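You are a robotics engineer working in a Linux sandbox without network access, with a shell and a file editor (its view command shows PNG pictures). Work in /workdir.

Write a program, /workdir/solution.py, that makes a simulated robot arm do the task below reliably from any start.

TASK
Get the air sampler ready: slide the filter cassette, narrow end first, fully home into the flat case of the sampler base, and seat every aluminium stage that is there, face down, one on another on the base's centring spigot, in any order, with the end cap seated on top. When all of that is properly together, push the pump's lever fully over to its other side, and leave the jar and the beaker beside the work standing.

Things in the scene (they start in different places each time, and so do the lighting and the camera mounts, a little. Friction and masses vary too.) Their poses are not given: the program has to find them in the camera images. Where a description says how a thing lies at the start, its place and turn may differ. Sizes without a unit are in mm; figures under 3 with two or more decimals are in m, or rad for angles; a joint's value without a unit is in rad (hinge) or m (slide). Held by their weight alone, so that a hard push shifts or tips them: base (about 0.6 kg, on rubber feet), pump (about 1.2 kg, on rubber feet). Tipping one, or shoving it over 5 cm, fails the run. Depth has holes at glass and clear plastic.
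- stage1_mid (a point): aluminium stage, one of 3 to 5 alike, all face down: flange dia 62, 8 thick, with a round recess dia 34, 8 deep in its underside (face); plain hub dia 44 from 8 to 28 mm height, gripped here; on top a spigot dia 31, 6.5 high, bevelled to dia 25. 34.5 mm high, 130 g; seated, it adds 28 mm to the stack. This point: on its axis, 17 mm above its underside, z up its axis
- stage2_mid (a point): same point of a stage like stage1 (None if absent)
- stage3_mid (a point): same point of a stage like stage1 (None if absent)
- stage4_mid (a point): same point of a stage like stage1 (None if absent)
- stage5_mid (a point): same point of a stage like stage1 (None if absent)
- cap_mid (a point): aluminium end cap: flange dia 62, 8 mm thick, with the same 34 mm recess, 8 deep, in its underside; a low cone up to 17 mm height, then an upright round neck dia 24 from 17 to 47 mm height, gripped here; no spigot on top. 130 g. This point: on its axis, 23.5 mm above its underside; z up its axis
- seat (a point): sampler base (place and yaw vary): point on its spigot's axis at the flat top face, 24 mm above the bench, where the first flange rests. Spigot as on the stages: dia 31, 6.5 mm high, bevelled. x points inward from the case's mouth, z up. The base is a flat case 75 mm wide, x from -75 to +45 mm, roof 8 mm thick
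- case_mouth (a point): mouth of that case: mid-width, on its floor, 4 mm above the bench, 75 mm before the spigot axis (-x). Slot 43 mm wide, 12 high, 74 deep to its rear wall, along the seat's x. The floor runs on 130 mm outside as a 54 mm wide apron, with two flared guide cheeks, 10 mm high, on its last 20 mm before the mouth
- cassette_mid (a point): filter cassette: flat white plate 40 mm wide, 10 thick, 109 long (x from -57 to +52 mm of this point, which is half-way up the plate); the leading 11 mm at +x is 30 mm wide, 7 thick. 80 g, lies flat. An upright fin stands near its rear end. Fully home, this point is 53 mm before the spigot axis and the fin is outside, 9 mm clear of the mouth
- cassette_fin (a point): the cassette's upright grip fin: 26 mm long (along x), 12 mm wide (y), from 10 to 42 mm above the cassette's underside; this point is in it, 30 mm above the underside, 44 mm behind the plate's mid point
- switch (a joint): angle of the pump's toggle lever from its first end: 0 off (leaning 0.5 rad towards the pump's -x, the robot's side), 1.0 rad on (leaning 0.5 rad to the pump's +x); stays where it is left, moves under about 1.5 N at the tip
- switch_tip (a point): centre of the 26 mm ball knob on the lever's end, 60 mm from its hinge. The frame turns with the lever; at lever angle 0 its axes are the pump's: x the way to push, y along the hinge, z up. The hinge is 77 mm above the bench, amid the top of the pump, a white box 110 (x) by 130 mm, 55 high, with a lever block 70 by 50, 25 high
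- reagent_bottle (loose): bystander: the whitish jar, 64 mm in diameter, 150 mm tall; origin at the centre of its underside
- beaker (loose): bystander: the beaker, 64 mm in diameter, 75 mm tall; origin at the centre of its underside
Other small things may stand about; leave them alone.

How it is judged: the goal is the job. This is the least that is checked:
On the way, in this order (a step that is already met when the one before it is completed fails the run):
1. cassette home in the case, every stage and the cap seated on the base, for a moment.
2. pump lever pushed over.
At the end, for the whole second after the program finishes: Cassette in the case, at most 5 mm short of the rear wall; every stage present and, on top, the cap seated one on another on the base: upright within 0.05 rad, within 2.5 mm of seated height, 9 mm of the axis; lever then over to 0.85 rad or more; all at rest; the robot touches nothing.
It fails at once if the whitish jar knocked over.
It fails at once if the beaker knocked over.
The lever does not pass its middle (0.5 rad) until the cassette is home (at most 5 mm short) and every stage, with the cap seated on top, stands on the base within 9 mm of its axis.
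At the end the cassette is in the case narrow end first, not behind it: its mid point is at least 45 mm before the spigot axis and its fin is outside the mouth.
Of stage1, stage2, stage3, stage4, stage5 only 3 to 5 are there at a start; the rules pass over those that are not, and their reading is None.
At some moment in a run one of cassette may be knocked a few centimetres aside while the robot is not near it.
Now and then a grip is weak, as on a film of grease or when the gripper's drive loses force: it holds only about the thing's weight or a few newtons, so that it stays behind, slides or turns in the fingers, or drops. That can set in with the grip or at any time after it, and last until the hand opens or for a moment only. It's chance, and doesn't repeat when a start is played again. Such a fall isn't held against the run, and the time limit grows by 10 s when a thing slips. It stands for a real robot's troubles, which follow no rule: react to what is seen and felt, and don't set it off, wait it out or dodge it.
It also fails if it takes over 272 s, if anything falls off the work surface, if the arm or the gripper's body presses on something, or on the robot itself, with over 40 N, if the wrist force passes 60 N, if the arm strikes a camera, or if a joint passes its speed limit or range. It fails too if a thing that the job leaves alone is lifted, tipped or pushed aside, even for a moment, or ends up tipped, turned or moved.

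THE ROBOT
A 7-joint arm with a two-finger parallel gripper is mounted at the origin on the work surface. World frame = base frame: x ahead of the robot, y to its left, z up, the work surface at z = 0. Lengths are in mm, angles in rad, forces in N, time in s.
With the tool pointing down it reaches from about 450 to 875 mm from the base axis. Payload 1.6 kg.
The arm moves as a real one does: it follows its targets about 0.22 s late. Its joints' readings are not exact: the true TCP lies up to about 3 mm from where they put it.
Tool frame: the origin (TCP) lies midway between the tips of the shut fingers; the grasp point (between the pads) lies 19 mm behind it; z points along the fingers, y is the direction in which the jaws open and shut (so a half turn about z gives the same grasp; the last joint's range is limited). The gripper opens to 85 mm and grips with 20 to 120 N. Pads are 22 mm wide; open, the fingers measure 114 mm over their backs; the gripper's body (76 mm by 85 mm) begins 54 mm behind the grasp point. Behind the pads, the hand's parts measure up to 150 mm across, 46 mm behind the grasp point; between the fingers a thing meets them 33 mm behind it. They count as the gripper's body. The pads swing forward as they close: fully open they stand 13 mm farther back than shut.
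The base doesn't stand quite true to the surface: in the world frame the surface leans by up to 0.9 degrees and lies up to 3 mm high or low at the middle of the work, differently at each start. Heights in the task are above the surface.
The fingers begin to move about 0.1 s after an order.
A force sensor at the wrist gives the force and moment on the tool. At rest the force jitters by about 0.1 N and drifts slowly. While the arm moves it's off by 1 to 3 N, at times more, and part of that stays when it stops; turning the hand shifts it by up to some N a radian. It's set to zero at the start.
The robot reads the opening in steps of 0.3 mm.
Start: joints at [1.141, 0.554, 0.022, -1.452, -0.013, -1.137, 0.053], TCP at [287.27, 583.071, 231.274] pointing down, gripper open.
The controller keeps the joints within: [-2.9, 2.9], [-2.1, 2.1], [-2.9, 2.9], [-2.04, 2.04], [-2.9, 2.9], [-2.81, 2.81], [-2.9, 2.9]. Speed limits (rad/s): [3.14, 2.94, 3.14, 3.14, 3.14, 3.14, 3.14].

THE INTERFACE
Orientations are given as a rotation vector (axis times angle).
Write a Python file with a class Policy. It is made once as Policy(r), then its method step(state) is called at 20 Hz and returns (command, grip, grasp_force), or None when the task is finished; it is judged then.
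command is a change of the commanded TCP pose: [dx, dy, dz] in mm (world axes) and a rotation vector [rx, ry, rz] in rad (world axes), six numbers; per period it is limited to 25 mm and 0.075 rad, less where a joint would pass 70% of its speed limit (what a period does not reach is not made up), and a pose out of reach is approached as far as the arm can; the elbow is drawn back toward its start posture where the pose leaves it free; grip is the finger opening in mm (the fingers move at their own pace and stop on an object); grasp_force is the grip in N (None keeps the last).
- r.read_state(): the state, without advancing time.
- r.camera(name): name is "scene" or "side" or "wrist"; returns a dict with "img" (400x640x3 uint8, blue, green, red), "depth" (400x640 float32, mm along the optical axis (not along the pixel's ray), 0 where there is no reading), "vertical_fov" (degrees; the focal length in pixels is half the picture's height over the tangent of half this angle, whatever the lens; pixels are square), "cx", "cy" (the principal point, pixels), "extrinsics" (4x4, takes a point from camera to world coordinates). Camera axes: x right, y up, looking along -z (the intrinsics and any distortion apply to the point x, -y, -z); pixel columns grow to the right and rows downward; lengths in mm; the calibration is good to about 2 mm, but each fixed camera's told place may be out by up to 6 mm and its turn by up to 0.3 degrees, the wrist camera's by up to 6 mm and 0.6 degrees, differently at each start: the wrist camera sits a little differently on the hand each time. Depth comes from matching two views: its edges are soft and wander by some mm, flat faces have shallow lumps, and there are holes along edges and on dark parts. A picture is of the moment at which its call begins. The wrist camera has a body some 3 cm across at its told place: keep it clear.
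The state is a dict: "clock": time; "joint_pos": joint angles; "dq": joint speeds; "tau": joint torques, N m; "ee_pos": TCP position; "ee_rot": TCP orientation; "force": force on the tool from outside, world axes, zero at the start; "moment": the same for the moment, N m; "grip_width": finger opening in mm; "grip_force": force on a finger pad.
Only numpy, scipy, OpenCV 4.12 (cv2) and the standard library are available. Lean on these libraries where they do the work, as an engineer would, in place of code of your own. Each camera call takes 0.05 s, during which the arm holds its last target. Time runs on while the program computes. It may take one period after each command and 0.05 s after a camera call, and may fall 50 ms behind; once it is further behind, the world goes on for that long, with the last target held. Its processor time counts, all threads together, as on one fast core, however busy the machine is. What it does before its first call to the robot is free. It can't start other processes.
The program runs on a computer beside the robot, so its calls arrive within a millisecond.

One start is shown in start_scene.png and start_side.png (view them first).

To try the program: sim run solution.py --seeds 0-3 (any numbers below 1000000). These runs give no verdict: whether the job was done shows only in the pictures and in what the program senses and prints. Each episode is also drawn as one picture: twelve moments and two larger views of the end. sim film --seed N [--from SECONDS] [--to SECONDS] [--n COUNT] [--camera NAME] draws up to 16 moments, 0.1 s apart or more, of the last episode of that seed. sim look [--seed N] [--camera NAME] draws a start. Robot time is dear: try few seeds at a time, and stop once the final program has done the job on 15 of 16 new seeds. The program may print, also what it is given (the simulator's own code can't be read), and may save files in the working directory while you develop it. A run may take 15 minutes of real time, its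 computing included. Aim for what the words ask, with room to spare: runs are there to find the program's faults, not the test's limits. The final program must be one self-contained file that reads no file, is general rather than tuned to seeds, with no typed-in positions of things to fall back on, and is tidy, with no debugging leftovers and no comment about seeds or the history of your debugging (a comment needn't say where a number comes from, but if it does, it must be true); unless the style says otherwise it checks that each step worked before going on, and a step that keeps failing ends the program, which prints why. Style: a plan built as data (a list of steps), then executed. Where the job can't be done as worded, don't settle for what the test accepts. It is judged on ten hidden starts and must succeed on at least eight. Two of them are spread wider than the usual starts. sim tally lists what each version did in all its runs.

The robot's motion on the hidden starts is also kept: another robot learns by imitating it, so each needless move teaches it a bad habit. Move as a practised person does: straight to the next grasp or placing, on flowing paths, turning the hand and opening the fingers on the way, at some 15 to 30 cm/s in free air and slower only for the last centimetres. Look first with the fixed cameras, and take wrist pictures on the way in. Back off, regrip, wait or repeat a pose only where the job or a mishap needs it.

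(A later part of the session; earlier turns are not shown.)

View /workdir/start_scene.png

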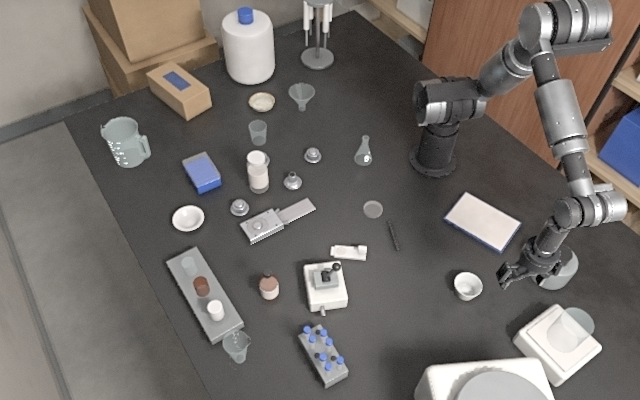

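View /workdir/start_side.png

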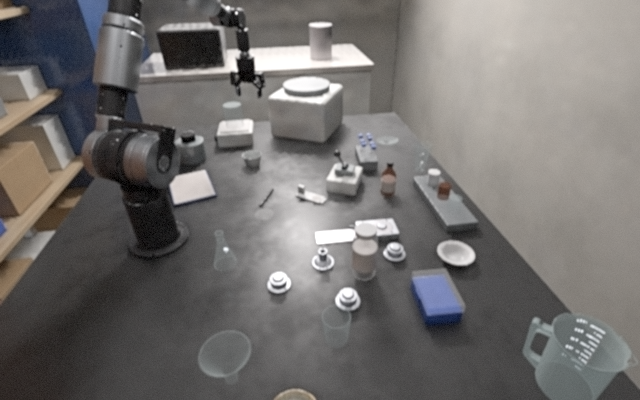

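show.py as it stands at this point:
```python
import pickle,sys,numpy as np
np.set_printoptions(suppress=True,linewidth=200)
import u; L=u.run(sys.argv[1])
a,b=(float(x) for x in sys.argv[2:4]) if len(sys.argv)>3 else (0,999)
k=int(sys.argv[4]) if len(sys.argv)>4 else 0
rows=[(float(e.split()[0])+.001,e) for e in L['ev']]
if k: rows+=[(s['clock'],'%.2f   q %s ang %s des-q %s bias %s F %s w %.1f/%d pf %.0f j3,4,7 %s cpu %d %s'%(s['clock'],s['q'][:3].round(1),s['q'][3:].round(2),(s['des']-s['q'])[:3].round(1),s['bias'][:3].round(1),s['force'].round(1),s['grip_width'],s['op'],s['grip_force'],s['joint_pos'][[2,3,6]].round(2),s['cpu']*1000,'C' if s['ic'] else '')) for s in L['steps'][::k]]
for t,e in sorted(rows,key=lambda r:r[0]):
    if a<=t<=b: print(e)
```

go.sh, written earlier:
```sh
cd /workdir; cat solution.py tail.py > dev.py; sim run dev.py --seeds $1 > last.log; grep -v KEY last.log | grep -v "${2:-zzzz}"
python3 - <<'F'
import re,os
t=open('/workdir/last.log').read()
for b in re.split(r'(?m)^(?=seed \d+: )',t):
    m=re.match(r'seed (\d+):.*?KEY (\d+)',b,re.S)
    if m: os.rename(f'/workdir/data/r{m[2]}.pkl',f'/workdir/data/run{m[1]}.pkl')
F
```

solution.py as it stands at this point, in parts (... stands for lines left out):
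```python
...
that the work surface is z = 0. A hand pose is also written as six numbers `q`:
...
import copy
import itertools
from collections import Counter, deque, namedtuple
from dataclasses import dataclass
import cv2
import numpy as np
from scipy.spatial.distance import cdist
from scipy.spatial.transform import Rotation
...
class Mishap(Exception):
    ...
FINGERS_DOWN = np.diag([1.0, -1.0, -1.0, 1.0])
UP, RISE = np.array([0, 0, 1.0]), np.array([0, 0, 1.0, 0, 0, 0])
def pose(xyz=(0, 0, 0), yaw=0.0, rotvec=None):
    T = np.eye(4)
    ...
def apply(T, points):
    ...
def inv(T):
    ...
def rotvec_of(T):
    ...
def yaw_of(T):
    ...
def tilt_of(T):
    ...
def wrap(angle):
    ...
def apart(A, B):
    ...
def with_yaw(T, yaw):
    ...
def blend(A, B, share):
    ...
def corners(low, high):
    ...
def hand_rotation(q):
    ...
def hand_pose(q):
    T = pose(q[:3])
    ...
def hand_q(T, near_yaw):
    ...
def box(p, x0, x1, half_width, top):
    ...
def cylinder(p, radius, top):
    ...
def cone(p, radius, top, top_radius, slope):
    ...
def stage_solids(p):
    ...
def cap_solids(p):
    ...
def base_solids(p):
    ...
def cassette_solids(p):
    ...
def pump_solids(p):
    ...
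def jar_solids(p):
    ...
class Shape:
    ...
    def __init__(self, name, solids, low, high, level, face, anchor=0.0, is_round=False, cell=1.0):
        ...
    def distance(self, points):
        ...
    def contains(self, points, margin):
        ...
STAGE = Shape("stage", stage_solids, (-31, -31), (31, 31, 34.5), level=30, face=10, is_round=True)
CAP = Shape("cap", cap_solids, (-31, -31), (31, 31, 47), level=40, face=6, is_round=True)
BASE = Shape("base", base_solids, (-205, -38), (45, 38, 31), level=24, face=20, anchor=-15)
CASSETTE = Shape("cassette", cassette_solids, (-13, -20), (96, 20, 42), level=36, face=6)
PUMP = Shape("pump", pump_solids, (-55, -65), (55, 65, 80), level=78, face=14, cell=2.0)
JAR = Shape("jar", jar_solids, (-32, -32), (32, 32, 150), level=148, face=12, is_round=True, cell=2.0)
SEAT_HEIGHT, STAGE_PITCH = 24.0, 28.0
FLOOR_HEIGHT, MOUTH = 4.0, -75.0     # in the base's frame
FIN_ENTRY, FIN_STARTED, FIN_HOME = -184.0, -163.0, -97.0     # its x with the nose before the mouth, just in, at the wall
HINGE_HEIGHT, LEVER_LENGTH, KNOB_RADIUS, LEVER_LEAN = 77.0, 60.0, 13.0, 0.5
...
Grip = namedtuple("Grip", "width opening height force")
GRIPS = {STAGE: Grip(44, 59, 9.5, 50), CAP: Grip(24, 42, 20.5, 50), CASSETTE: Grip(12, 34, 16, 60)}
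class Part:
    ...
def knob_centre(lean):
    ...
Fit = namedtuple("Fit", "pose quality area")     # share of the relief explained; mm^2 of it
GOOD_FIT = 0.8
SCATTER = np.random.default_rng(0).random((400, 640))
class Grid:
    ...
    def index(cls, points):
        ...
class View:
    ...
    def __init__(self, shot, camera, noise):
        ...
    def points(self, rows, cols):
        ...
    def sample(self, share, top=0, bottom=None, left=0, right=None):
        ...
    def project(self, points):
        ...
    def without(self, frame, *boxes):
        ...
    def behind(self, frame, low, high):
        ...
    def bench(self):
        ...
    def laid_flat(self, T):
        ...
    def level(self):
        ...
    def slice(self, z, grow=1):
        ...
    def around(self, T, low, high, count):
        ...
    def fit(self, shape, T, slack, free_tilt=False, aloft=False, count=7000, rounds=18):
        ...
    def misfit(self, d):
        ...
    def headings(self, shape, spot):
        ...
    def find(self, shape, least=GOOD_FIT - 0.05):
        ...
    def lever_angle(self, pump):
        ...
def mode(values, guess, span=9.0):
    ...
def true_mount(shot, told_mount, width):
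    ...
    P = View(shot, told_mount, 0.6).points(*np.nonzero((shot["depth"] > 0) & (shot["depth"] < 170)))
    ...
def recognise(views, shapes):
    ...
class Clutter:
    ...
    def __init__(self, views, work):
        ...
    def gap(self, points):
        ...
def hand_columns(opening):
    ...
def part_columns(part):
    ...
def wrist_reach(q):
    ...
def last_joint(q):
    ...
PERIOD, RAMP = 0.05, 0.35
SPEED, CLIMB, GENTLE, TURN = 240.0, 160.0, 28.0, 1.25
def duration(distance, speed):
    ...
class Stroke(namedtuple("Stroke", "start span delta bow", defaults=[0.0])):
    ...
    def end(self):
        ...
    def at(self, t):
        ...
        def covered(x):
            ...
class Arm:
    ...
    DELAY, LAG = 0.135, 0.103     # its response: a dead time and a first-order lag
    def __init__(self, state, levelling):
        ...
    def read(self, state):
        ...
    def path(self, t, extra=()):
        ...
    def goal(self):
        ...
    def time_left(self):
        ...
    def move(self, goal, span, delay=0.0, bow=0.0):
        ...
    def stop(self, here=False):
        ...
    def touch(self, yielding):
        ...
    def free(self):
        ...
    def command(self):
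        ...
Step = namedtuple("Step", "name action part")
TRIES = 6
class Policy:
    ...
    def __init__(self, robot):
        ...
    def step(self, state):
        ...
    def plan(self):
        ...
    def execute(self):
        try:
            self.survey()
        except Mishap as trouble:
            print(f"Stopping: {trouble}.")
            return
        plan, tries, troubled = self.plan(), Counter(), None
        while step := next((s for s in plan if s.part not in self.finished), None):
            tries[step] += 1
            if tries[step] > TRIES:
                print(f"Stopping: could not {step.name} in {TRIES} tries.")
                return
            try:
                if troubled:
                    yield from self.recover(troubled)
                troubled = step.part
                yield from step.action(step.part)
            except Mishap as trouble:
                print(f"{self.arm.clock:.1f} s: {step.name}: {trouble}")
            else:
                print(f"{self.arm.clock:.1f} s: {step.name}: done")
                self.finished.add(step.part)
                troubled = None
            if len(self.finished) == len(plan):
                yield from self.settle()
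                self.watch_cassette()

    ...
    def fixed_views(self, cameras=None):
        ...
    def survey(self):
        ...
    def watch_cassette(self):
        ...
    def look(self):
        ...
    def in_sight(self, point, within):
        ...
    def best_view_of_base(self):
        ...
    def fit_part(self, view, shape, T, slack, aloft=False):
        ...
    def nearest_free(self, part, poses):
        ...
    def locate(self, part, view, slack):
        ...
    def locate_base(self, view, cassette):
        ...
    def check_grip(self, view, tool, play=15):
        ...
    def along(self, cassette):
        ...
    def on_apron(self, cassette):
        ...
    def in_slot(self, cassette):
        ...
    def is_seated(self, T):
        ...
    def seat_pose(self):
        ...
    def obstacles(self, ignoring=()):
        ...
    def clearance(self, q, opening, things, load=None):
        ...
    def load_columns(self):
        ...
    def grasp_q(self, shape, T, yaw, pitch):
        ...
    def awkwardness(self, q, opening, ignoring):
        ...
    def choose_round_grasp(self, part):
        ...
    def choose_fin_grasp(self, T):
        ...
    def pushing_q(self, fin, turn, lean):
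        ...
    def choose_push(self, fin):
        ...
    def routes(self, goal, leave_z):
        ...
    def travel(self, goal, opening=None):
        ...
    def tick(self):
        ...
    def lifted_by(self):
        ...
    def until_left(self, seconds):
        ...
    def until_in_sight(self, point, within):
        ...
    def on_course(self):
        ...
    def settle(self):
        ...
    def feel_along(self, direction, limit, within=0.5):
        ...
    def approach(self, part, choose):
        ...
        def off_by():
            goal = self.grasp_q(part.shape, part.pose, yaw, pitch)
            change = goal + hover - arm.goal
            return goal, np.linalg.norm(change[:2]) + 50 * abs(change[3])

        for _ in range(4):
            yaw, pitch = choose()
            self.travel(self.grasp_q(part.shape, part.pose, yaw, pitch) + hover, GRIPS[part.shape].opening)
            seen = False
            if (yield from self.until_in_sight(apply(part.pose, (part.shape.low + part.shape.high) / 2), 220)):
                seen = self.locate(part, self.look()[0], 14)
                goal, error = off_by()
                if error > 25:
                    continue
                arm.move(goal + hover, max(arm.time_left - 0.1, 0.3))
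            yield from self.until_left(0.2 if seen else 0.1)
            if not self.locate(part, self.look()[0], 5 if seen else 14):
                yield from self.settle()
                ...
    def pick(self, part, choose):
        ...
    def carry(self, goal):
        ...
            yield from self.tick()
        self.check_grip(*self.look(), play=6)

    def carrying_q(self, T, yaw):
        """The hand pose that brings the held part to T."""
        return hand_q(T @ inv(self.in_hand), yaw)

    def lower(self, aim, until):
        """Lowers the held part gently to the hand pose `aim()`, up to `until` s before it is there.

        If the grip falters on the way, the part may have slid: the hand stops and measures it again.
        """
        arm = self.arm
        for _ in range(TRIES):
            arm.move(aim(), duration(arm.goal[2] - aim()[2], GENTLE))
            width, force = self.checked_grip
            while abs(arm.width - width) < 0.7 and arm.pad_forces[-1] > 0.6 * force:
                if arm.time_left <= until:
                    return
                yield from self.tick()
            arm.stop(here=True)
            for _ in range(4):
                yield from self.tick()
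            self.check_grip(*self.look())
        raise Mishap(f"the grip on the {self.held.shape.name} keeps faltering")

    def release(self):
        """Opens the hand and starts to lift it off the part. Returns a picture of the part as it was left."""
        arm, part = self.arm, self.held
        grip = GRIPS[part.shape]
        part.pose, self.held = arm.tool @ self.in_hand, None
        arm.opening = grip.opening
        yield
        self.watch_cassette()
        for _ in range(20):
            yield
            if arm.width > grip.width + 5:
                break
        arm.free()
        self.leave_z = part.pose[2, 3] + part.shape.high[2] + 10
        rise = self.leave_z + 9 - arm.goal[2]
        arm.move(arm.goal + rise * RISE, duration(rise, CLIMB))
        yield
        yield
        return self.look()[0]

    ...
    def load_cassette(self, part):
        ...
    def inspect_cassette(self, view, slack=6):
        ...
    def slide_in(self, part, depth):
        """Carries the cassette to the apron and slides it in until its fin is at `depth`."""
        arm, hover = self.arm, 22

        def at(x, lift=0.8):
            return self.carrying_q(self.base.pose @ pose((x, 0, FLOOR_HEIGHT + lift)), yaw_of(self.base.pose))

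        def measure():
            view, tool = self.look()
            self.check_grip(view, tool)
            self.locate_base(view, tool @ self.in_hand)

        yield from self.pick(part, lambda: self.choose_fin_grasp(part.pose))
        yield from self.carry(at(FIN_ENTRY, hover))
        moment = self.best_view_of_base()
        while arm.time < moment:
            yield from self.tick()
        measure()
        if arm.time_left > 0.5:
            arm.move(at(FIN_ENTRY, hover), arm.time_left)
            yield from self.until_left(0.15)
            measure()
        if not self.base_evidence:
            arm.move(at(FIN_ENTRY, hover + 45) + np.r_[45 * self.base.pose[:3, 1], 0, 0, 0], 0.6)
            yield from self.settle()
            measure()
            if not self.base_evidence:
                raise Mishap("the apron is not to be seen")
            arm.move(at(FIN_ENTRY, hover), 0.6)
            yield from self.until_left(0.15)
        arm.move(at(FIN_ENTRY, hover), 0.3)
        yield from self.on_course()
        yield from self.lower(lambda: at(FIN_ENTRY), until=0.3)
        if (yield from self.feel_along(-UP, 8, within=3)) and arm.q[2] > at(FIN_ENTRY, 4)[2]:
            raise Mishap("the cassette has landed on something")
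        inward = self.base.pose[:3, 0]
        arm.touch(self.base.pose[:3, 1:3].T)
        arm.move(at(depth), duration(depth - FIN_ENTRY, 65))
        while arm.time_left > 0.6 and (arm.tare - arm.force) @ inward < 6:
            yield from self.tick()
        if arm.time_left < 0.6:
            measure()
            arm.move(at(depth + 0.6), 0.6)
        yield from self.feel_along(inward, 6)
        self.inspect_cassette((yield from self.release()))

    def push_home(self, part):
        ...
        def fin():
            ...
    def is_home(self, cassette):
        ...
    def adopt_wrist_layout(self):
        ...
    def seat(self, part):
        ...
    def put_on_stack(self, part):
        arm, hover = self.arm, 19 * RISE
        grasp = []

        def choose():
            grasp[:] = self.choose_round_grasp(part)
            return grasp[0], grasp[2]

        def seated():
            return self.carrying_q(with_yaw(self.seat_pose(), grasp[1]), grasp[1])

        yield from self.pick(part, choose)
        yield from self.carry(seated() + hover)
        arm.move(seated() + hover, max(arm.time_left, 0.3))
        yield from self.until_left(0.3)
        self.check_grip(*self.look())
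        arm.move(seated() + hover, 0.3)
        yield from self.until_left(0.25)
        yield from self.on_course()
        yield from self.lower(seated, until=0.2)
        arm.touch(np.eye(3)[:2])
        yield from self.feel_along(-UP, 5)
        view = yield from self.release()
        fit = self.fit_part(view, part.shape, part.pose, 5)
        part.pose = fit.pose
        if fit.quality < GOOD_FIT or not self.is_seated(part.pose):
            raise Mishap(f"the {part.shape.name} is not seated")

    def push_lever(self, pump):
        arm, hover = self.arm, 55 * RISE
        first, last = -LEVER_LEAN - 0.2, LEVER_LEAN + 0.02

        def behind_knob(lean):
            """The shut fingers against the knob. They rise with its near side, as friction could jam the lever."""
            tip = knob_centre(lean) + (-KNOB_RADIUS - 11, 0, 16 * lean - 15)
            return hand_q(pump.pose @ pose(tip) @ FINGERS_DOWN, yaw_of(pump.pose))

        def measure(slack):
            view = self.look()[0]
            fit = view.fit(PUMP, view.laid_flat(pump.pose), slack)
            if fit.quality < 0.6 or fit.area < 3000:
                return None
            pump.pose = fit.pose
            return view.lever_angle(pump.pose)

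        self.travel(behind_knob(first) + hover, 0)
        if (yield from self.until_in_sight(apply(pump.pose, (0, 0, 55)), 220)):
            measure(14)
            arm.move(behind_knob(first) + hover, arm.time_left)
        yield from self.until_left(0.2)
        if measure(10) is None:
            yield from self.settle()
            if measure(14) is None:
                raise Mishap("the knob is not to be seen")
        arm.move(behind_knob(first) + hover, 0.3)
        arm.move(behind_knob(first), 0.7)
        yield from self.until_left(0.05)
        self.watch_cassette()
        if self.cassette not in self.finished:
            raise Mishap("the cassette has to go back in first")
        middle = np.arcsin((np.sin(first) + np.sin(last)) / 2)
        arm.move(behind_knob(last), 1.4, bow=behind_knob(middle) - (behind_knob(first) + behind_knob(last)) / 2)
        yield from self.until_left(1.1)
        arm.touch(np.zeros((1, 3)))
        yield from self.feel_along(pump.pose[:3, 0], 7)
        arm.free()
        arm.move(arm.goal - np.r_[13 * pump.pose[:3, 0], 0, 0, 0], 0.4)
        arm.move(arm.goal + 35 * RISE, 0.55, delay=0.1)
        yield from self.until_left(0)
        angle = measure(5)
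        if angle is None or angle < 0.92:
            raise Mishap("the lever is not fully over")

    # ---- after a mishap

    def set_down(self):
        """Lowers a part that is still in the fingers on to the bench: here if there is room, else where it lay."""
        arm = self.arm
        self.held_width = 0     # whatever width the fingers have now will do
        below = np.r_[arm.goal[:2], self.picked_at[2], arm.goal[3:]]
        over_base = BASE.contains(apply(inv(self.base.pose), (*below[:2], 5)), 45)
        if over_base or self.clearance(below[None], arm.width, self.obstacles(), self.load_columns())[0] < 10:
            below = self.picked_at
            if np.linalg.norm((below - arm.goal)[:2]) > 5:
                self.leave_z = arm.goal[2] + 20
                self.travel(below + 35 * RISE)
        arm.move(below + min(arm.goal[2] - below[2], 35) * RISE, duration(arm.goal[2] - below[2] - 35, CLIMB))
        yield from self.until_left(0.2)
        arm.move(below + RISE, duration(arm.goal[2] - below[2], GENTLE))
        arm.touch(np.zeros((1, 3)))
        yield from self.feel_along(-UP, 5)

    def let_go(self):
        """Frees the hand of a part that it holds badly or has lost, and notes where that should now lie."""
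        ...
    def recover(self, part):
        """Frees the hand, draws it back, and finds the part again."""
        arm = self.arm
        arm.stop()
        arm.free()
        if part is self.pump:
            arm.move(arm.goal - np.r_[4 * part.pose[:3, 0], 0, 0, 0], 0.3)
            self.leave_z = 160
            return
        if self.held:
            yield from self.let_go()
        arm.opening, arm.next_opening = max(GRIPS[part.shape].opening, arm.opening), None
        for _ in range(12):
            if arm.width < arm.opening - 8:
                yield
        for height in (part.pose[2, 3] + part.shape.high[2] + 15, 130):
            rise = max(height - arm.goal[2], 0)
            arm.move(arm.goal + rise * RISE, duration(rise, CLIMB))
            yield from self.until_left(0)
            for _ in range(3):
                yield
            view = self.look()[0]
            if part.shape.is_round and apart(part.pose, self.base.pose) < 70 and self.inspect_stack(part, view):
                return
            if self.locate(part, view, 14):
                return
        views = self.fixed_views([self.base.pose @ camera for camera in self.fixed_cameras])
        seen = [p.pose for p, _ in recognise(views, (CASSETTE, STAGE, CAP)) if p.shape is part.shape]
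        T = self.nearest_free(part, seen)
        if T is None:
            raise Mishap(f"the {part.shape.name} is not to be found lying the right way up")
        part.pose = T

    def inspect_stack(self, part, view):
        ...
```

```bash
cd /workdir; cat > ed.py <<'F'
s=open('solution.py').read()
def rep(a,b,n=1):
    global s
    assert s.count(a)==n,(s.count(a),a)
    s=s.replace(a,b)
def between(a,b,new):
    global s
    i=s.index(a);j=s.index(b,i)
    s=s[:i]+new+s[j:]
def save(): open('solution.py','w').write(s)
F
cat > ed2.py <<'F'
from ed import *
rep('''            if len(self.finished) == len(plan):
                yield from self.settle()
                self.watch_cassette()
''','''        yield from self.settle()
''')
rep('''            raise Mishap("the lever is not fully over")
''','''            raise Mishap("the lever is not fully over")
        self.watch_cassette()
''')
rep('''for camera in self.fixed_cameras])
''','''for camera in self.fixed_cameras])
        for view in views:
            view.level()
''')
between('    def lower(self','    def release(','''    def lower(self, aim, until):
        """Lowers the held part gently to the hand pose `aim()`, up to `until` s before it is there.

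        If the grip falters on the way, the part may have slid: the hand stops and measures it again.
        If the part lands early, the hand stops too, and True is returned.
        """
        arm = self.arm
        for _ in range(TRIES):
            arm.move(aim(), duration(arm.goal[2] - aim()[2], GENTLE))
            width, pad_force = self.checked_grip
            while abs(arm.width - width) < 0.7 and arm.pad_forces[-1] > 0.6 * pad_force:
                if arm.time_left <= until:
                    return False
                yield
                if arm.force[2] - np.median(arm.forces, axis=0)[2] > 7:
                    arm.stop(here=True)
                    return True
            arm.stop(here=True)
            for _ in range(4):
                yield from self.tick()
            self.check_grip(*self.look())
        raise Mishap(f"the grip on the {self.held.shape.name} keeps faltering")

''')
rep('''        yield from self.lower(lambda: at(FIN_ENTRY), until=0.3)
        if (yield from self.feel_along(-UP, 8, within=3)) and arm.q[2] > at(FIN_ENTRY, 4)[2]:
''','''        landed = (yield from self.lower(lambda: at(FIN_ENTRY), until=0.1)) or (yield from self.feel_along(-UP, 8, within=3))
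        if landed and arm.q[2] > at(FIN_ENTRY, 4)[2]:
''')
rep('''        yield from self.lower(seated, until=0.2)
        arm.touch(np.eye(3)[:2])
        yield from self.feel_along(-UP, 5)
''','''        if not (yield from self.lower(seated, until=0.2)):
            arm.touch(np.eye(3)[:2])
            yield from self.feel_along(-UP, 5)
''')
between('    def set_down(self','        arm.move(below + min(','''    def set_down(self):
        """Lowers a part that is still in the fingers: on to its seat or the bench below it, else to where it lay."""
        arm, shape = self.arm, self.held.shape
        self.held_width = 0     # whatever width the fingers have now will do
        below = np.r_[arm.goal[:2], self.picked_at[2], arm.goal[3:]]
        over_base = BASE.contains(apply(inv(self.base.pose), (*below[:2], 5)), 45)
        if shape.is_round and apart(arm.tool @ self.in_hand, self.seat_pose()) < 5:
            below[2] = self.seat_pose()[2, 3] + GRIPS[shape].height
        elif over_base or self.clearance(below[None], arm.width, self.obstacles(), self.load_columns())[0] < 10:
            below = self.picked_at
            if np.linalg.norm((below - arm.goal)[:2]) > 5:
                self.leave_z = arm.goal[2] + 20
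                self.travel(below + 35 * RISE)
''')
rep('''        arm.opening, arm.next_opening = max(GRIPS[part.shape].opening, arm.opening), None
''','''        if arm.width > 3:     # shut fingers hold nothing, and may be next to something
            arm.opening, arm.next_opening = max(GRIPS[part.shape].opening, arm.opening), None
''')
save()
F
python3 ed2.py; cat >> tail.py <<'F'
F
bash go.sh 15,23 'zzz' 2>&1 | tail -40
```

```text
seed 15: ran (49.07 s, 0.72 s of it while the program computed)
  peaks (forces smoothed over 0.04 s; joint_speed as a share of its limit): {'wrist_N': 26.05, 'joint_speed': 0.44}
  printed:
    8.3 s: slide the cassette home: done
    13.9 s: seat stage 1 of 3: done
    21.5 s: seat stage 2 of 3: done
    29.0 s: seat stage 3 of 3: done
    37.8 s: the cassette has been moved
    38.1 s: seat the cap: done
    42.5 s: slide the cassette home: done
    47.3 s: push the lever over: done
    stack [[1.6, -1.0, 108.3]] lever 1.0000000000000009 cassette [-97.4  -2.4   4. ]
seed 23: ran (43.99 s, 0.44 s of it while the program computed)
  peaks (forces smoothed over 0.04 s; joint_speed as a share of its limit): {'wrist_N': 30.19, 'joint_speed': 0.48}
  printed:
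    9.5 s: slide the cassette home: done
    14.1 s: seat stage 1 of 3: done
    18.9 s: seat stage 2 of 3: done
    24.6 s: seat stage 3 of 3: done
    31.1 s: seat the cap: done
    36.6 s: the cassette has been moved
    36.6 s: push the lever over: done
    42.0 s: slide the cassette home: done
    stack [[0.4, -0.2, 107.9]] lever 1.0000000000000009 cassette [-96.8  -1.2   4.1]
seed 15 drawn, picture: /workdir/pics/film_57_15.png
seed 23 drawn, picture: /workdir/pics/film_57_23.png
2 run
```

```bash
cd /workdir; python3 show.py 23 31 44 3 | cut -c1-170; sim film --seed 23 --from 32.6 --to 35.6 --n 16 --camera scene
```

```text
31.14 fit cap sl5 A q0.97 a2929 at [531.3  11.1 109.3] yaw -0.011 tilt [0.01  0.002] d [ 0.2  0.  -0.1]
31.14   q [530.7  11.3 129.5] ang [-0.01 -0.   -0.  ] des-q [0.3 0.1 6.3] bias [0.1 0.8 0.3] F [-1.9 -6.2  0.2] w 42.0/42 pf 0 j3,4,7 [-0.27 -1.82 -0.07] cpu 45 
31.34   q [530.6  11.3 132.1] ang [-0.01 -0.   -0.  ] des-q [ 0.5  0.1 25.4] bias [0.  0.8 0.3] F [-1.9 -6.4 -0.2] w 42.0/42 pf 0 j3,4,7 [-0.26 -1.82 -0.06] cpu 2 
31.49   q [530.1  11.1 143.6] ang [-0.01 -0.   -0.  ] des-q [ 0.   3.3 30.3] bias [-0.1  0.7  0.3] F [-1.8 -6.1 -1.3] w 42.0/42 pf 0 j3,4,7 [-0.26 -1.82 -0.05] cpu 1 
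31.64   q [531.5  12.4 162.7] ang [-0.01 -0.01 -0.  ] des-q [-9.1 28.  12.7] bias [-0.1  0.7  0.3] F [-2.1 -7.4  0.2] w 42.0/0 pf 0 j3,4,7 [-0.26 -1.8  -0.04] cpu 0 
31.79   q [528.8  23.2 173.2] ang [-0.01 -0.01 -0.  ] des-q [-17.7  54.9   2.2] bias [0.1 0.8 0.4] F [-1.7 -8.1 -0.5] w 36.2/0 pf 0 j3,4,7 [-0.26 -1.8  -0.02] cpu 0 
31.94   q [519.7  53.2 175.2] ang [ 0.02 -0.   -0.  ] des-q [-18.9  59.3   0.3] bias [0.2 0.8 0.5] F [-2.2 -7.5  0.3] w 13.7/0 pf 0 j3,4,7 [-0.25 -1.82  0.03] cpu 1 
32.09   q [509.3  87.3 175.9] ang [ 0.04 -0.   -0.  ] des-q [-18.7  59.7  -0.4] bias [0.3 0.9 0.6] F [-1.3 -4.2 -0.6] w 0.0/0 pf 0 j3,4,7 [-0.24 -1.83  0.08] cpu 0 
32.24   q [498.9 121.6 176. ] ang [ 0.07 -0.   -0.  ] des-q [-18.7  59.9  -0.6] bias [0.4 1.  0.7] F [-1.7 -5.6 -1.6] w 0.0/0 pf 0 j3,4,7 [-0.23 -1.84  0.13] cpu 0 
32.39   q [488.5 156.  176. ] ang [ 0.09 -0.   -0.  ] des-q [-18.6  60.1  -0.5] bias [0.5 1.  0.8] F [-1.  -6.4  0.4] w 0.0/0 pf 0 j3,4,7 [-0.21 -1.84  0.18] cpu 0 
32.54   q [477.5 190.  175.6] ang [ 0.12 -0.   -0.  ] des-q [-17.9  60.5  -0.2] bias [0.5 1.  0.8] F [-2.4 -5.7 -0.5] w 0.0/0 pf 0 j3,4,7 [-0.2  -1.84  0.24] cpu 1 
32.69   q [467.3 224.5 176.3] ang [ 0.14 -0.   -0.  ] des-q [-18.1  60.5  -0.9] bias [0.5 1.  0.9] F [-1.7 -5.9  1.7] w 0.0/0 pf 0 j3,4,7 [-0.18 -1.84  0.29] cpu 0 
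32.84   q [457.  258.9 176.3] ang [ 0.16 -0.   -0.  ] des-q [-18.   60.6  -0.8] bias [0.5 0.9 1. ] F [-0.6 -7.8  0.2] w 0.0/0 pf 0 j3,4,7 [-0.16 -1.82  0.34] cpu 0 
32.99   q [446.7 293.4 176.3] ang [ 0.19 -0.   -0.  ] des-q [-18.1  60.6  -0.8] bias [0.5 0.9 1.2] F [-0.1 -5.8  0.7] w 0.0/0 pf 0 j3,4,7 [-0.15 -1.8   0.39] cpu 1 
33.09 fit pump sl14  q0.93 a20804 at [ 4.573e+02  4.586e+02 -2.000e-01] yaw 0.290 tilt [0.006 0.005] d [-5.1 -0.9 -0.2]
33.09 lever -0.009999999999999898
33.19   q [433. 339. 176.] ang [ 0.22 -0.   -0.  ] des-q [-15.5  51.2  -0.9] bias [0.5 0.8 1.2] F [-1.  -5.7 -1.4] w 0.0/0 pf 0 j3,4,7 [-0.12 -1.76  0.45] cpu 1 
33.34   q [424.7 367.  175.4] ang [ 0.24 -0.   -0.  ] des-q [-20.7  59.9 -11.8] bias [0.5 0.8 1.2] F [-1.4 -6.3  0.5] w 0.0/0 pf 0 j3,4,7 [-0.1  -1.74  0.48] cpu 0 
33.44 fit pump sl10  q0.92 a18362 at [ 4.571e+02  4.585e+02 -2.000e-01] yaw 0.305 tilt [0.006 0.005] d [-0.3 -0.1  0. ]
33.44 lever 1.1102230246251565e-16
33.54   q [409.8 411.8 166.9] ang [ 0.27  0.   -0.  ] des-q [-11.9  28.9 -16.2] bias [0.6 0.9 1.2] F [-0.1 -3.5  0.6] w 0.0/0 pf 0 j3,4,7 [-0.08 -1.69  0.53] cpu 0 
33.69   q [401.  430.6 155.8] ang [ 0.29  0.01 -0.  ] des-q [ -3.2   9.6 -21.8] bias [0.4 0.5 0.6] F [-0.5 -3.1 -0.4] w 0.0/0 pf 0 j3,4,7 [-0.06 -1.68  0.56] cpu 2 
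33.84   q [399.5 438.5 145.6] ang [ 0.3   0.01 -0.  ] des-q [ -1.7   1.7 -37.1] bias [0.4 0.5 0.5] F [-0.7 -5.4  0.8] w 0.0/0 pf 0 j3,4,7 [-0.06 -1.68  0.56] cpu 0 
33.99   q [398.6 440.2 126.1] ang [ 0.3   0.01 -0.  ] des-q [ -0.8  -0.  -28.4] bias [0.6 0.6 0.5] F [-1.1 -4.3 -0.2] w 0.0/0 pf 0 j3,4,7 [-0.05 -1.69  0.56] cpu 0 
34.24   q [396.7 440.6 100.7] ang [ 0.31  0.01 -0.  ] des-q [ 1.7 -0.2 -3.2] bias [0.2 0.7 0.5] F [-0.6 -4.5  0. ] w 0.0/0 pf 0 j3,4,7 [-0.05 -1.71  0.56] cpu 0 
34.39   q [397.5 440.8  98.6] ang [ 0.31  0.01 -0.  ] des-q [7.1 1.6 5. ] bias [-0.   0.9  0.7] F [-0.3 -4.7  0.2] w 0.0/0 pf 0 j3,4,7 [-0.05 -1.71  0.56] cpu 0 
34.54   q [400.3 441.  100.3] ang [ 0.3   0.01 -0.  ] des-q [14.9  4.7 12. ] bias [-0.   0.9  0.9] F [-0.6 -4.6  0.4] w 0.0/0 pf 0 j3,4,7 [-0.05 -1.71  0.55] cpu 2 C
34.69   q [408.5 443.7 106.8] ang [ 0.3   0.01 -0.  ] des-q [17.5  5.4 11.9] bias [0.2 1.  1. ] F [-1.6 -4.9 -0.9] w 0.0/0 pf 0 j3,4,7 [-0.04 -1.68  0.55] cpu 2 C
34.84   q [418.2 446.7 113.4] ang [ 0.3   0.01 -0.  ] des-q [17.6  5.5  9. ] bias [0.1 1.  0.8] F [-1.3 -5.5 -0.1] w 0.0/0 pf 1 j3,4,7 [-0.04 -1.65  0.54] cpu 0 C
34.99   q [428.5 449.9 118.6] ang [ 0.3   0.01 -0.  ] des-q [16.6  5.3  5.5] bias [0.2 1.  0.5] F [-1.1 -4.8 -1.3] w 0.0/0 pf 0 j3,4,7 [-0.03 -1.62  0.54] cpu 0 C
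35.14   q [438.  452.9 121.9] ang [ 0.3   0.01 -0.  ] des-q [16.4  5.3  2. ] bias [0.2 0.9 0.3] F [-1.2 -5.7 -0.8] w 0.0/0 pf 0 j3,4,7 [-0.03 -1.6   0.53] cpu 1 C
35.29   q [447.4 455.8 123.5] ang [ 0.3   0.01 -0.  ] des-q [14.2  4.5 -0.8] bias [0.2 0.9 0.3] F [-1.5 -5.5 -1. ] w 0.0/0 pf 1 j3,4,7 [-0.02 -1.57  0.53] cpu 0 C
35.44   q [455.8 458.5 123.1] ang [ 0.3   0.01 -0.  ] des-q [ 7.5  2.4 -0.9] bias [0.  0.8 0.2] F [-2.4 -5.  -1.3] w 0.0/0 pf 1 j3,4,7 [-0.02 -1.55  0.52] cpu 0 C
35.59   q [460.7 459.9 122.2] ang [ 0.3   0.01 -0.  ] des-q [ 2.6  1.  -0. ] bias [-0.2  0.7  0. ] F [-2.2 -4.7 -1.5] w 0.0/0 pf 1 j3,4,7 [-0.01 -1.54  0.52] cpu 0 C
35.74   q [462.6 460.6 122.4] ang [ 0.3   0.01 -0.  ] des-q [ 0.7  0.3 -0.2] bias [-0.3  0.6  0. ] F [-2.2 -5.5 -2.4] w 0.0/0 pf 1 j3,4,7 [-0.01 -1.53  0.52] cpu 0 C
35.89   q [462.7 460.8 122.5] ang [ 0.31  0.01 -0.  ] des-q [ 0.6  0.1 -0.3] bias [-0.3  0.6  0. ] F [-3.4 -6.1 -2. ] w 0.0/0 pf 1 j3,4,7 [-0.01 -1.53  0.52] cpu 1 C
36.04   q [462.9 460.8 122.5] ang [ 0.31  0.01 -0.  ] des-q [-2.9 -0.9 -0.1] bias [-0.5  0.6  0.2] F [-4.4 -6.6 -2.1] w 0.0/0 pf 2 j3,4,7 [-0.01 -1.53  0.52] cpu 1 
36.19   q [462.8 460.7 122.3] ang [ 0.3   0.01 -0.  ] des-q [-10.8  -3.4   8.4] bias [-0.4  0.6  0.2] F [-3.4 -6.1  0.2] w 0.0/0 pf 1 j3,4,7 [-0.01 -1.53  0.52] cpu 0 
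36.34   q [459.3 459.4 125.3] ang [ 0.3  0.  -0. ] des-q [-8.4 -2.3 23.5] bias [0.7 0.8 0.3] F [-0.  -5.8 -1. ] w 0.0/0 pf 0 j3,4,7 [-0.01 -1.54  0.53] cpu 1 
36.49   q [453.6 458.1 138.1] ang [ 0.31  0.   -0.  ] des-q [-2.7 -1.1 19. ] bias [0.9 0.9 0.6] F [-0.1 -4.6  0.4] w 0.0/0 pf 0 j3,4,7 [-0.01 -1.55  0.53] cpu 2 
36.59 fit pump sl5  q0.94 a15960 at [4.563e+02 4.601e+02 2.000e-01] yaw 0.292 tilt [0.005 0.006] d [-0.8  1.6  0.3]
36.59 lever 1.0000000000000009
36.79   q [450.8 456.8 155.6] ang [ 0.3   0.01 -0.  ] des-q [-0.4 -1.7  1.7] bias [0.7 0.8 0.6] F [-0.7 -5.2 -0. ] w 0.0/0 pf 0 j3,4,7 [-0.01 -1.54  0.53] cpu 0 
36.94   q [450.4 456.4 156.4] ang [ 0.31  0.01 -0.  ] des-q [ -6.3 -24.2   0.9] bias [0.6 0.7 0.4] F [-0.1 -4.3  0.2] w 0.0/0 pf 0 j3,4,7 [-0.01 -1.54  0.53] cpu 0 
37.09   q [446.5 447.  155.8] ang [0.34 0.01 0.01] des-q [-13.2 -54.2   1.5] bias [0.4 0.6 0.2] F [ 0.3 -3.3 -0.8] w 0.0/0 pf 0 j3,4,7 [-0.   -1.57  0.49] cpu 2 
37.24   q [439.3 419.2 156.4] ang [0.41 0.01 0.03] des-q [-16.9 -66.3   0.9] bias [0.1 0.6 0. ] F [ 0.3 -2.2 -1. ] w 0.0/0 pf 0 j3,4,7 [ 0.01 -1.65  0.37] cpu 0 
37.39   q [430.4 382.3 157.9] ang [0.51 0.01 0.06] des-q [-18.  -65.9  -0.6] bias [0.1 0.7 0.1] F [ 0.6 -3.6 -0.8] w 0.0/0 pf 0 j3,4,7 [ 0.03 -1.74  0.21] cpu 0 
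37.54   q [420.7 344.1 158.5] ang [0.61 0.01 0.09] des-q [-17.8 -62.5  -1.2] bias [0.2 0.7 0.3] F [ 1.9 -3.1 -0.4] w 0.0/0 pf 0 j3,4,7 [ 0.06 -1.82  0.04] cpu 1 
37.69   q [411.  308.1 158.4] ang [0.7  0.01 0.12] des-q [-17.6 -61.2  -1.2] bias [0.4 0.8 0.5] F [-1.9 -2.8 -0.3] w 0.0/0 pf 0 j3,4,7 [ 0.07 -1.89 -0.14] cpu 0 
37.84   q [401.9 273.2 158.1] ang [0.8  0.01 0.15] des-q [-18.  -61.   -0.8] bias [0.5 0.8 0.6] F [ 0.6 -0.1  1. ] w 0.0/0 pf 0 j3,4,7 [ 0.08 -1.94 -0.31] cpu 0 
37.99   q [392.  239.3 157.8] ang [0.89 0.   0.18] des-q [-17.5 -61.8  -4.4] bias [0.7 0.9 0.7] F [ 1.7 -0.6 -1.3] w 0.0/0 pf 0 j3,4,7 [ 0.08 -1.98 -0.49] cpu 0 
38.14   q [382.7 204.5 156.4] ang [0.99 0.   0.21] des-q [-17.7 -61.8 -20.4] bias [0.8 1.1 0.7] F [-0.4  1.1  0.3] w 0.0/0 pf 0 j3,4,7 [ 0.04 -2.01 -0.68] cpu 0 
38.29   q [374.1 169.5 148.2] ang [ 1.08 -0.    0.24] des-q [-18.6 -61.5 -36.1] bias [1.1 1.2 0.8] F [ 0.2  0.2 -1.7] w 0.0/0 pf 0 j3,4,7 [-0.04 -2.02 -0.88] cpu 1 
38.44   q [364.4 134.3 128.8] ang [ 1.17 -0.    0.27] des-q [-18.3 -60.9 -40.7] bias [1.4 1.2 0.9] F [-2.1  2.3 -1.5] w 0.0/0 pf 0 j3,4,7 [-0.17 -2.03 -1.11] cpu 2 
38.59   q [353.9  99.9 105.4] ang [1.26 0.   0.31] des-q [-15.  -52.7 -35.4] bias [1.5 1.3 0.8] F [-1.1 -0.9 -1.2] w 0.0/0 pf 0 j3,4,7 [-0.3  -2.03 -1.34] cpu 1 
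38.74 fit base sl14  q0.90 a4584 at [530.9  11.5   1.3] yaw -0.149 tilt [0.001 0.006] d [0.1 0.4 0.4]
38.74 fit cassette sl14 A q0.97 a4977 at [380.7  28.7   5.8] yaw -0.076 tilt [0.006 0.002] d [ 1.  -5.7  0.2]
38.74   q [344.3  68.2  83.6] ang [1.34 0.   0.34] des-q [ -7.2 -27.4 -17.8] bias [1.5 1.5 0.8] F [-0.7  1.2 -2.8] w 0.0/0 pf 0 j3,4,7 [-0.4  -2.04 -1.54] cpu 90 
38.94   q [337.6  46.1  68.8] ang [1.4  0.   0.35] des-q [  0.4 -10.3  -5.5] bias [1.1 1.8 0.7] F [-1.   1.6 -1.5] w 0.0/0 pf 0 j3,4,7 [-0.47 -2.04 -1.68] cpu 1 
39.09   q [337.6  39.9  66. ] ang [1.42 0.   0.35] des-q [  0.5  -4.7 -18.3] bias [1.  1.7 0.8] F [-0.9  1.5 -1.5] w 0.0/0 pf 0 j3,4,7 [-0.48 -2.04 -1.72] cpu 2 
39.24   q [338.1  36.5  58. ] ang [1.42 0.   0.35] des-q [ -0.1  -1.3 -25.6] bias [1.1 1.7 0.8] F [-1.8  1.2 -1.2] w 0.0/0 pf 0 j3,4,7 [-0.5  -2.04 -1.76] cpu 0 
39.39   q [337.2  35.1  42.6] ang [1.42 0.01 0.35] des-q [  0.9   0.1 -13.4] bias [0.8 1.6 0.7] F [-1.6  1.8 -3. ] w 0.0/0 pf 0 j3,4,7 [-0.51 -2.04 -1.79] cpu 0 
39.54   q [336.4  34.5  32.4] ang [1.42 0.01 0.35] des-q [ 2.   0.6 -3.3] bias [0.1 1.3 0.5] F [-1.3  2.1 -2. ] w 0.0/0 pf 0 j3,4,7 [-0.51 -2.04 -1.81] cpu 0 
39.69   q [337.4  34.8  30.1] ang [1.42 0.01 0.35] des-q [ 5.6  0.  -1.3] bias [-0.1  1.2  0.5] F [-1.1  2.2 -1.7] w 0.0/0 pf 0 j3,4,7 [-0.51 -2.04 -1.82] cpu 0 
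39.84   q [340.   34.6  29.2] ang [1.42 0.01 0.34] des-q [11.8 -0.3 -1. ] bias [0.  1.1 0.6] F [-1.8  1.6 -2.1] w 0.0/0 pf 0 j3,4,7 [-0.51 -2.04 -1.82] cpu 0 
39.99   q [345.9  33.9  28.2] ang [1.42 0.01 0.32] des-q [15.  -0.2 -0.6] bias [0.  0.8 0.3] F [-0.9  1.4 -1.3] w 0.0/0 pf 0 j3,4,7 [-0.51 -2.04 -1.82] cpu 0 
40.14   q [354.1  33.8  27.9] ang [1.42 0.01 0.29] des-q [15.9 -0.7 -1. ] bias [-0.1  0.7  0.3] F [-1.2  2.8 -1.5] w -0.0/0 pf 0 j3,4,7 [-0.52 -2.04 -1.83] cpu 0 
40.29   q [363.1  33.6  27.5] ang [1.42 0.01 0.25] des-q [16.1 -1.1 -1.1] bias [-0.1  0.7  0.3] F [-1.4  1.5 -0.5] w -0.0/0 pf 0 j3,4,7 [-0.52 -2.04 -1.84] cpu 0 
40.44   q [372.3  33.1  26.8] ang [1.42 0.01 0.22] des-q [16.  -1.2 -1.1] bias [-0.1  0.8  0.4] F [-1.   2.5 -1.1] w -0.0/0 pf 0 j3,4,7 [-0.53 -2.04 -1.84] cpu 1 
40.59   q [381.7  32.5  26.2] ang [1.42 0.01 0.18] des-q [15.6 -1.3 -1.1] bias [-0.   0.9  0.3] F [-1.6  1.5 -0.9] w -0.0/0 pf 0 j3,4,7 [-0.54 -2.04 -1.86] cpu 0 
40.74   q [390.7  31.8  25.5] ang [1.42 0.01 0.15] des-q [13.1 -1.1 -0.8] bias [0.  0.9 0.3] F [-0.6  1.8 -0.9] w -0.0/0 pf 0 j3,4,7 [-0.55 -2.04 -1.87] cpu 0 
40.89   q [398.5  31.2  25. ] ang [1.42 0.01 0.12] des-q [ 8.1 -0.9 -0.4] bias [-0.1  0.9  0.4] F [-1.5  2.1 -0.7] w -0.0/0 pf 0 j3,4,7 [-0.55 -2.04 -1.88] cpu 0 
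41.04   q [403.9  30.9  25. ] ang [1.42 0.01 0.11] des-q [ 3.8 -0.7 -0.4] bias [-0.1  1.   0.4] F [-1.1  1.  -1. ] w -0.0/0 pf 0 j3,4,7 [-0.55 -2.03 -1.89] cpu 0 
41.19   q [406.5  31.1  25.3] ang [1.42 0.   0.1 ] des-q [ 1.2 -0.9 -0.6] bias [-0.1  1.3  0.7] F [-3.1  1.8  0.1] w -0.0/0 pf 1 j3,4,7 [-0.55 -2.03 -1.89] cpu 0 
41.34   q [406.6  30.9  25. ] ang [1.42 0.01 0.1 ] des-q [ 1.1 -0.7 -0.3] bias [-0.4  1.5  0.8] F [-5.7  2.9  4.7] w -0.0/0 pf 3 j3,4,7 [-0.55 -2.03 -1.89] cpu 0 
41.49   q [406.7  30.7  24.8] ang [1.42 0.   0.1 ] des-q [ 1.  -0.6 -0.2] bias [-0.8  1.7  0.8] F [-7.6  4.5  9.8] w -0.0/0 pf 4 j3,4,7 [-0.55 -2.03 -1.89] cpu 0 
41.64   q [406.7  30.7  24.8] ang [1.42 0.   0.1 ] des-q [-0.2  0.   0. ] bias [-1.1  1.9  0.9] F [-8.3  5.  11. ] w -0.0/0 pf 5 j3,4,7 [-0.55 -2.03 -1.89] cpu 0 
41.79   q [406.7  30.4  24.8] ang [1.42 0.   0.1 ] des-q [-7.6  1.4  1. ] bias [-1.4  2.   0.9] F [-8.1  5.   9.8] w -0.0/0 pf 4 j3,4,7 [-0.55 -2.03 -1.89] cpu 2 
41.94   q [406.4  29.9  25.4] ang [1.42 0.   0.1 ] des-q [-11.5   2.6  11.6] bias [-0.7  1.5  1. ] F [-0.5  1.2 -0.9] w -0.0/0 pf 0 j3,4,7 [-0.58 -2.03 -1.92] cpu 2 
42.04 fit base sl6  q0.96 a12540 at [531.   10.6   1.4] yaw -0.155 tilt [-0.     0.007] d [ 0.1 -1.   0.2]
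42.04 fit cassette sl6 A q0.96 a1691 at [435.2  24.4   5.4] yaw -0.164 tilt [0.001 0.006] d [ 0.7 -1.6  0.1]
42.14   q [399.6  29.8  32.7] ang [1.42 0.01 0.1 ] des-q [-4.8  2.7 21.8] bias [0.9 0.5 1. ] F [-1.2  2.8 -1.1] w 0.0/0 pf 0 j3,4,7 [-0.64 -2.03 -1.95] cpu 0 
42.29   q [395.7  32.   43.1] ang [1.42 0.01 0.1 ] des-q [-0.8  0.5 17.7] bias [0.9 0.4 0.5] F [-1.2  0.9 -0.4] w 0.0/0 pf 0 j3,4,7 [-0.67 -2.03 -1.95] cpu 0 
42.44   q [394.6  32.8  55. ] ang [1.42 0.   0.1 ] des-q [ 0.2 -0.3  5.8] bias [0.6 0.6 0.2] F [-0.6  1.6 -0.3] w 0.0/0 pf 0 j3,4,7 [-0.69 -2.03 -1.94] cpu 0 
42.59   q [394.6  33.1  59.6] ang [1.42 0.   0.1 ] des-q [ 0.2 -0.6  1.3] bias [0.6 0.8 0.3] F [-0.6  1.5 -0.6] w 0.0/0 pf 0 j3,4,7 [-0.7  -2.02 -1.93] cpu 34 
picture: /workdir/pics/part_6_23.png
```

View /workdir/pics/part_6_23.png

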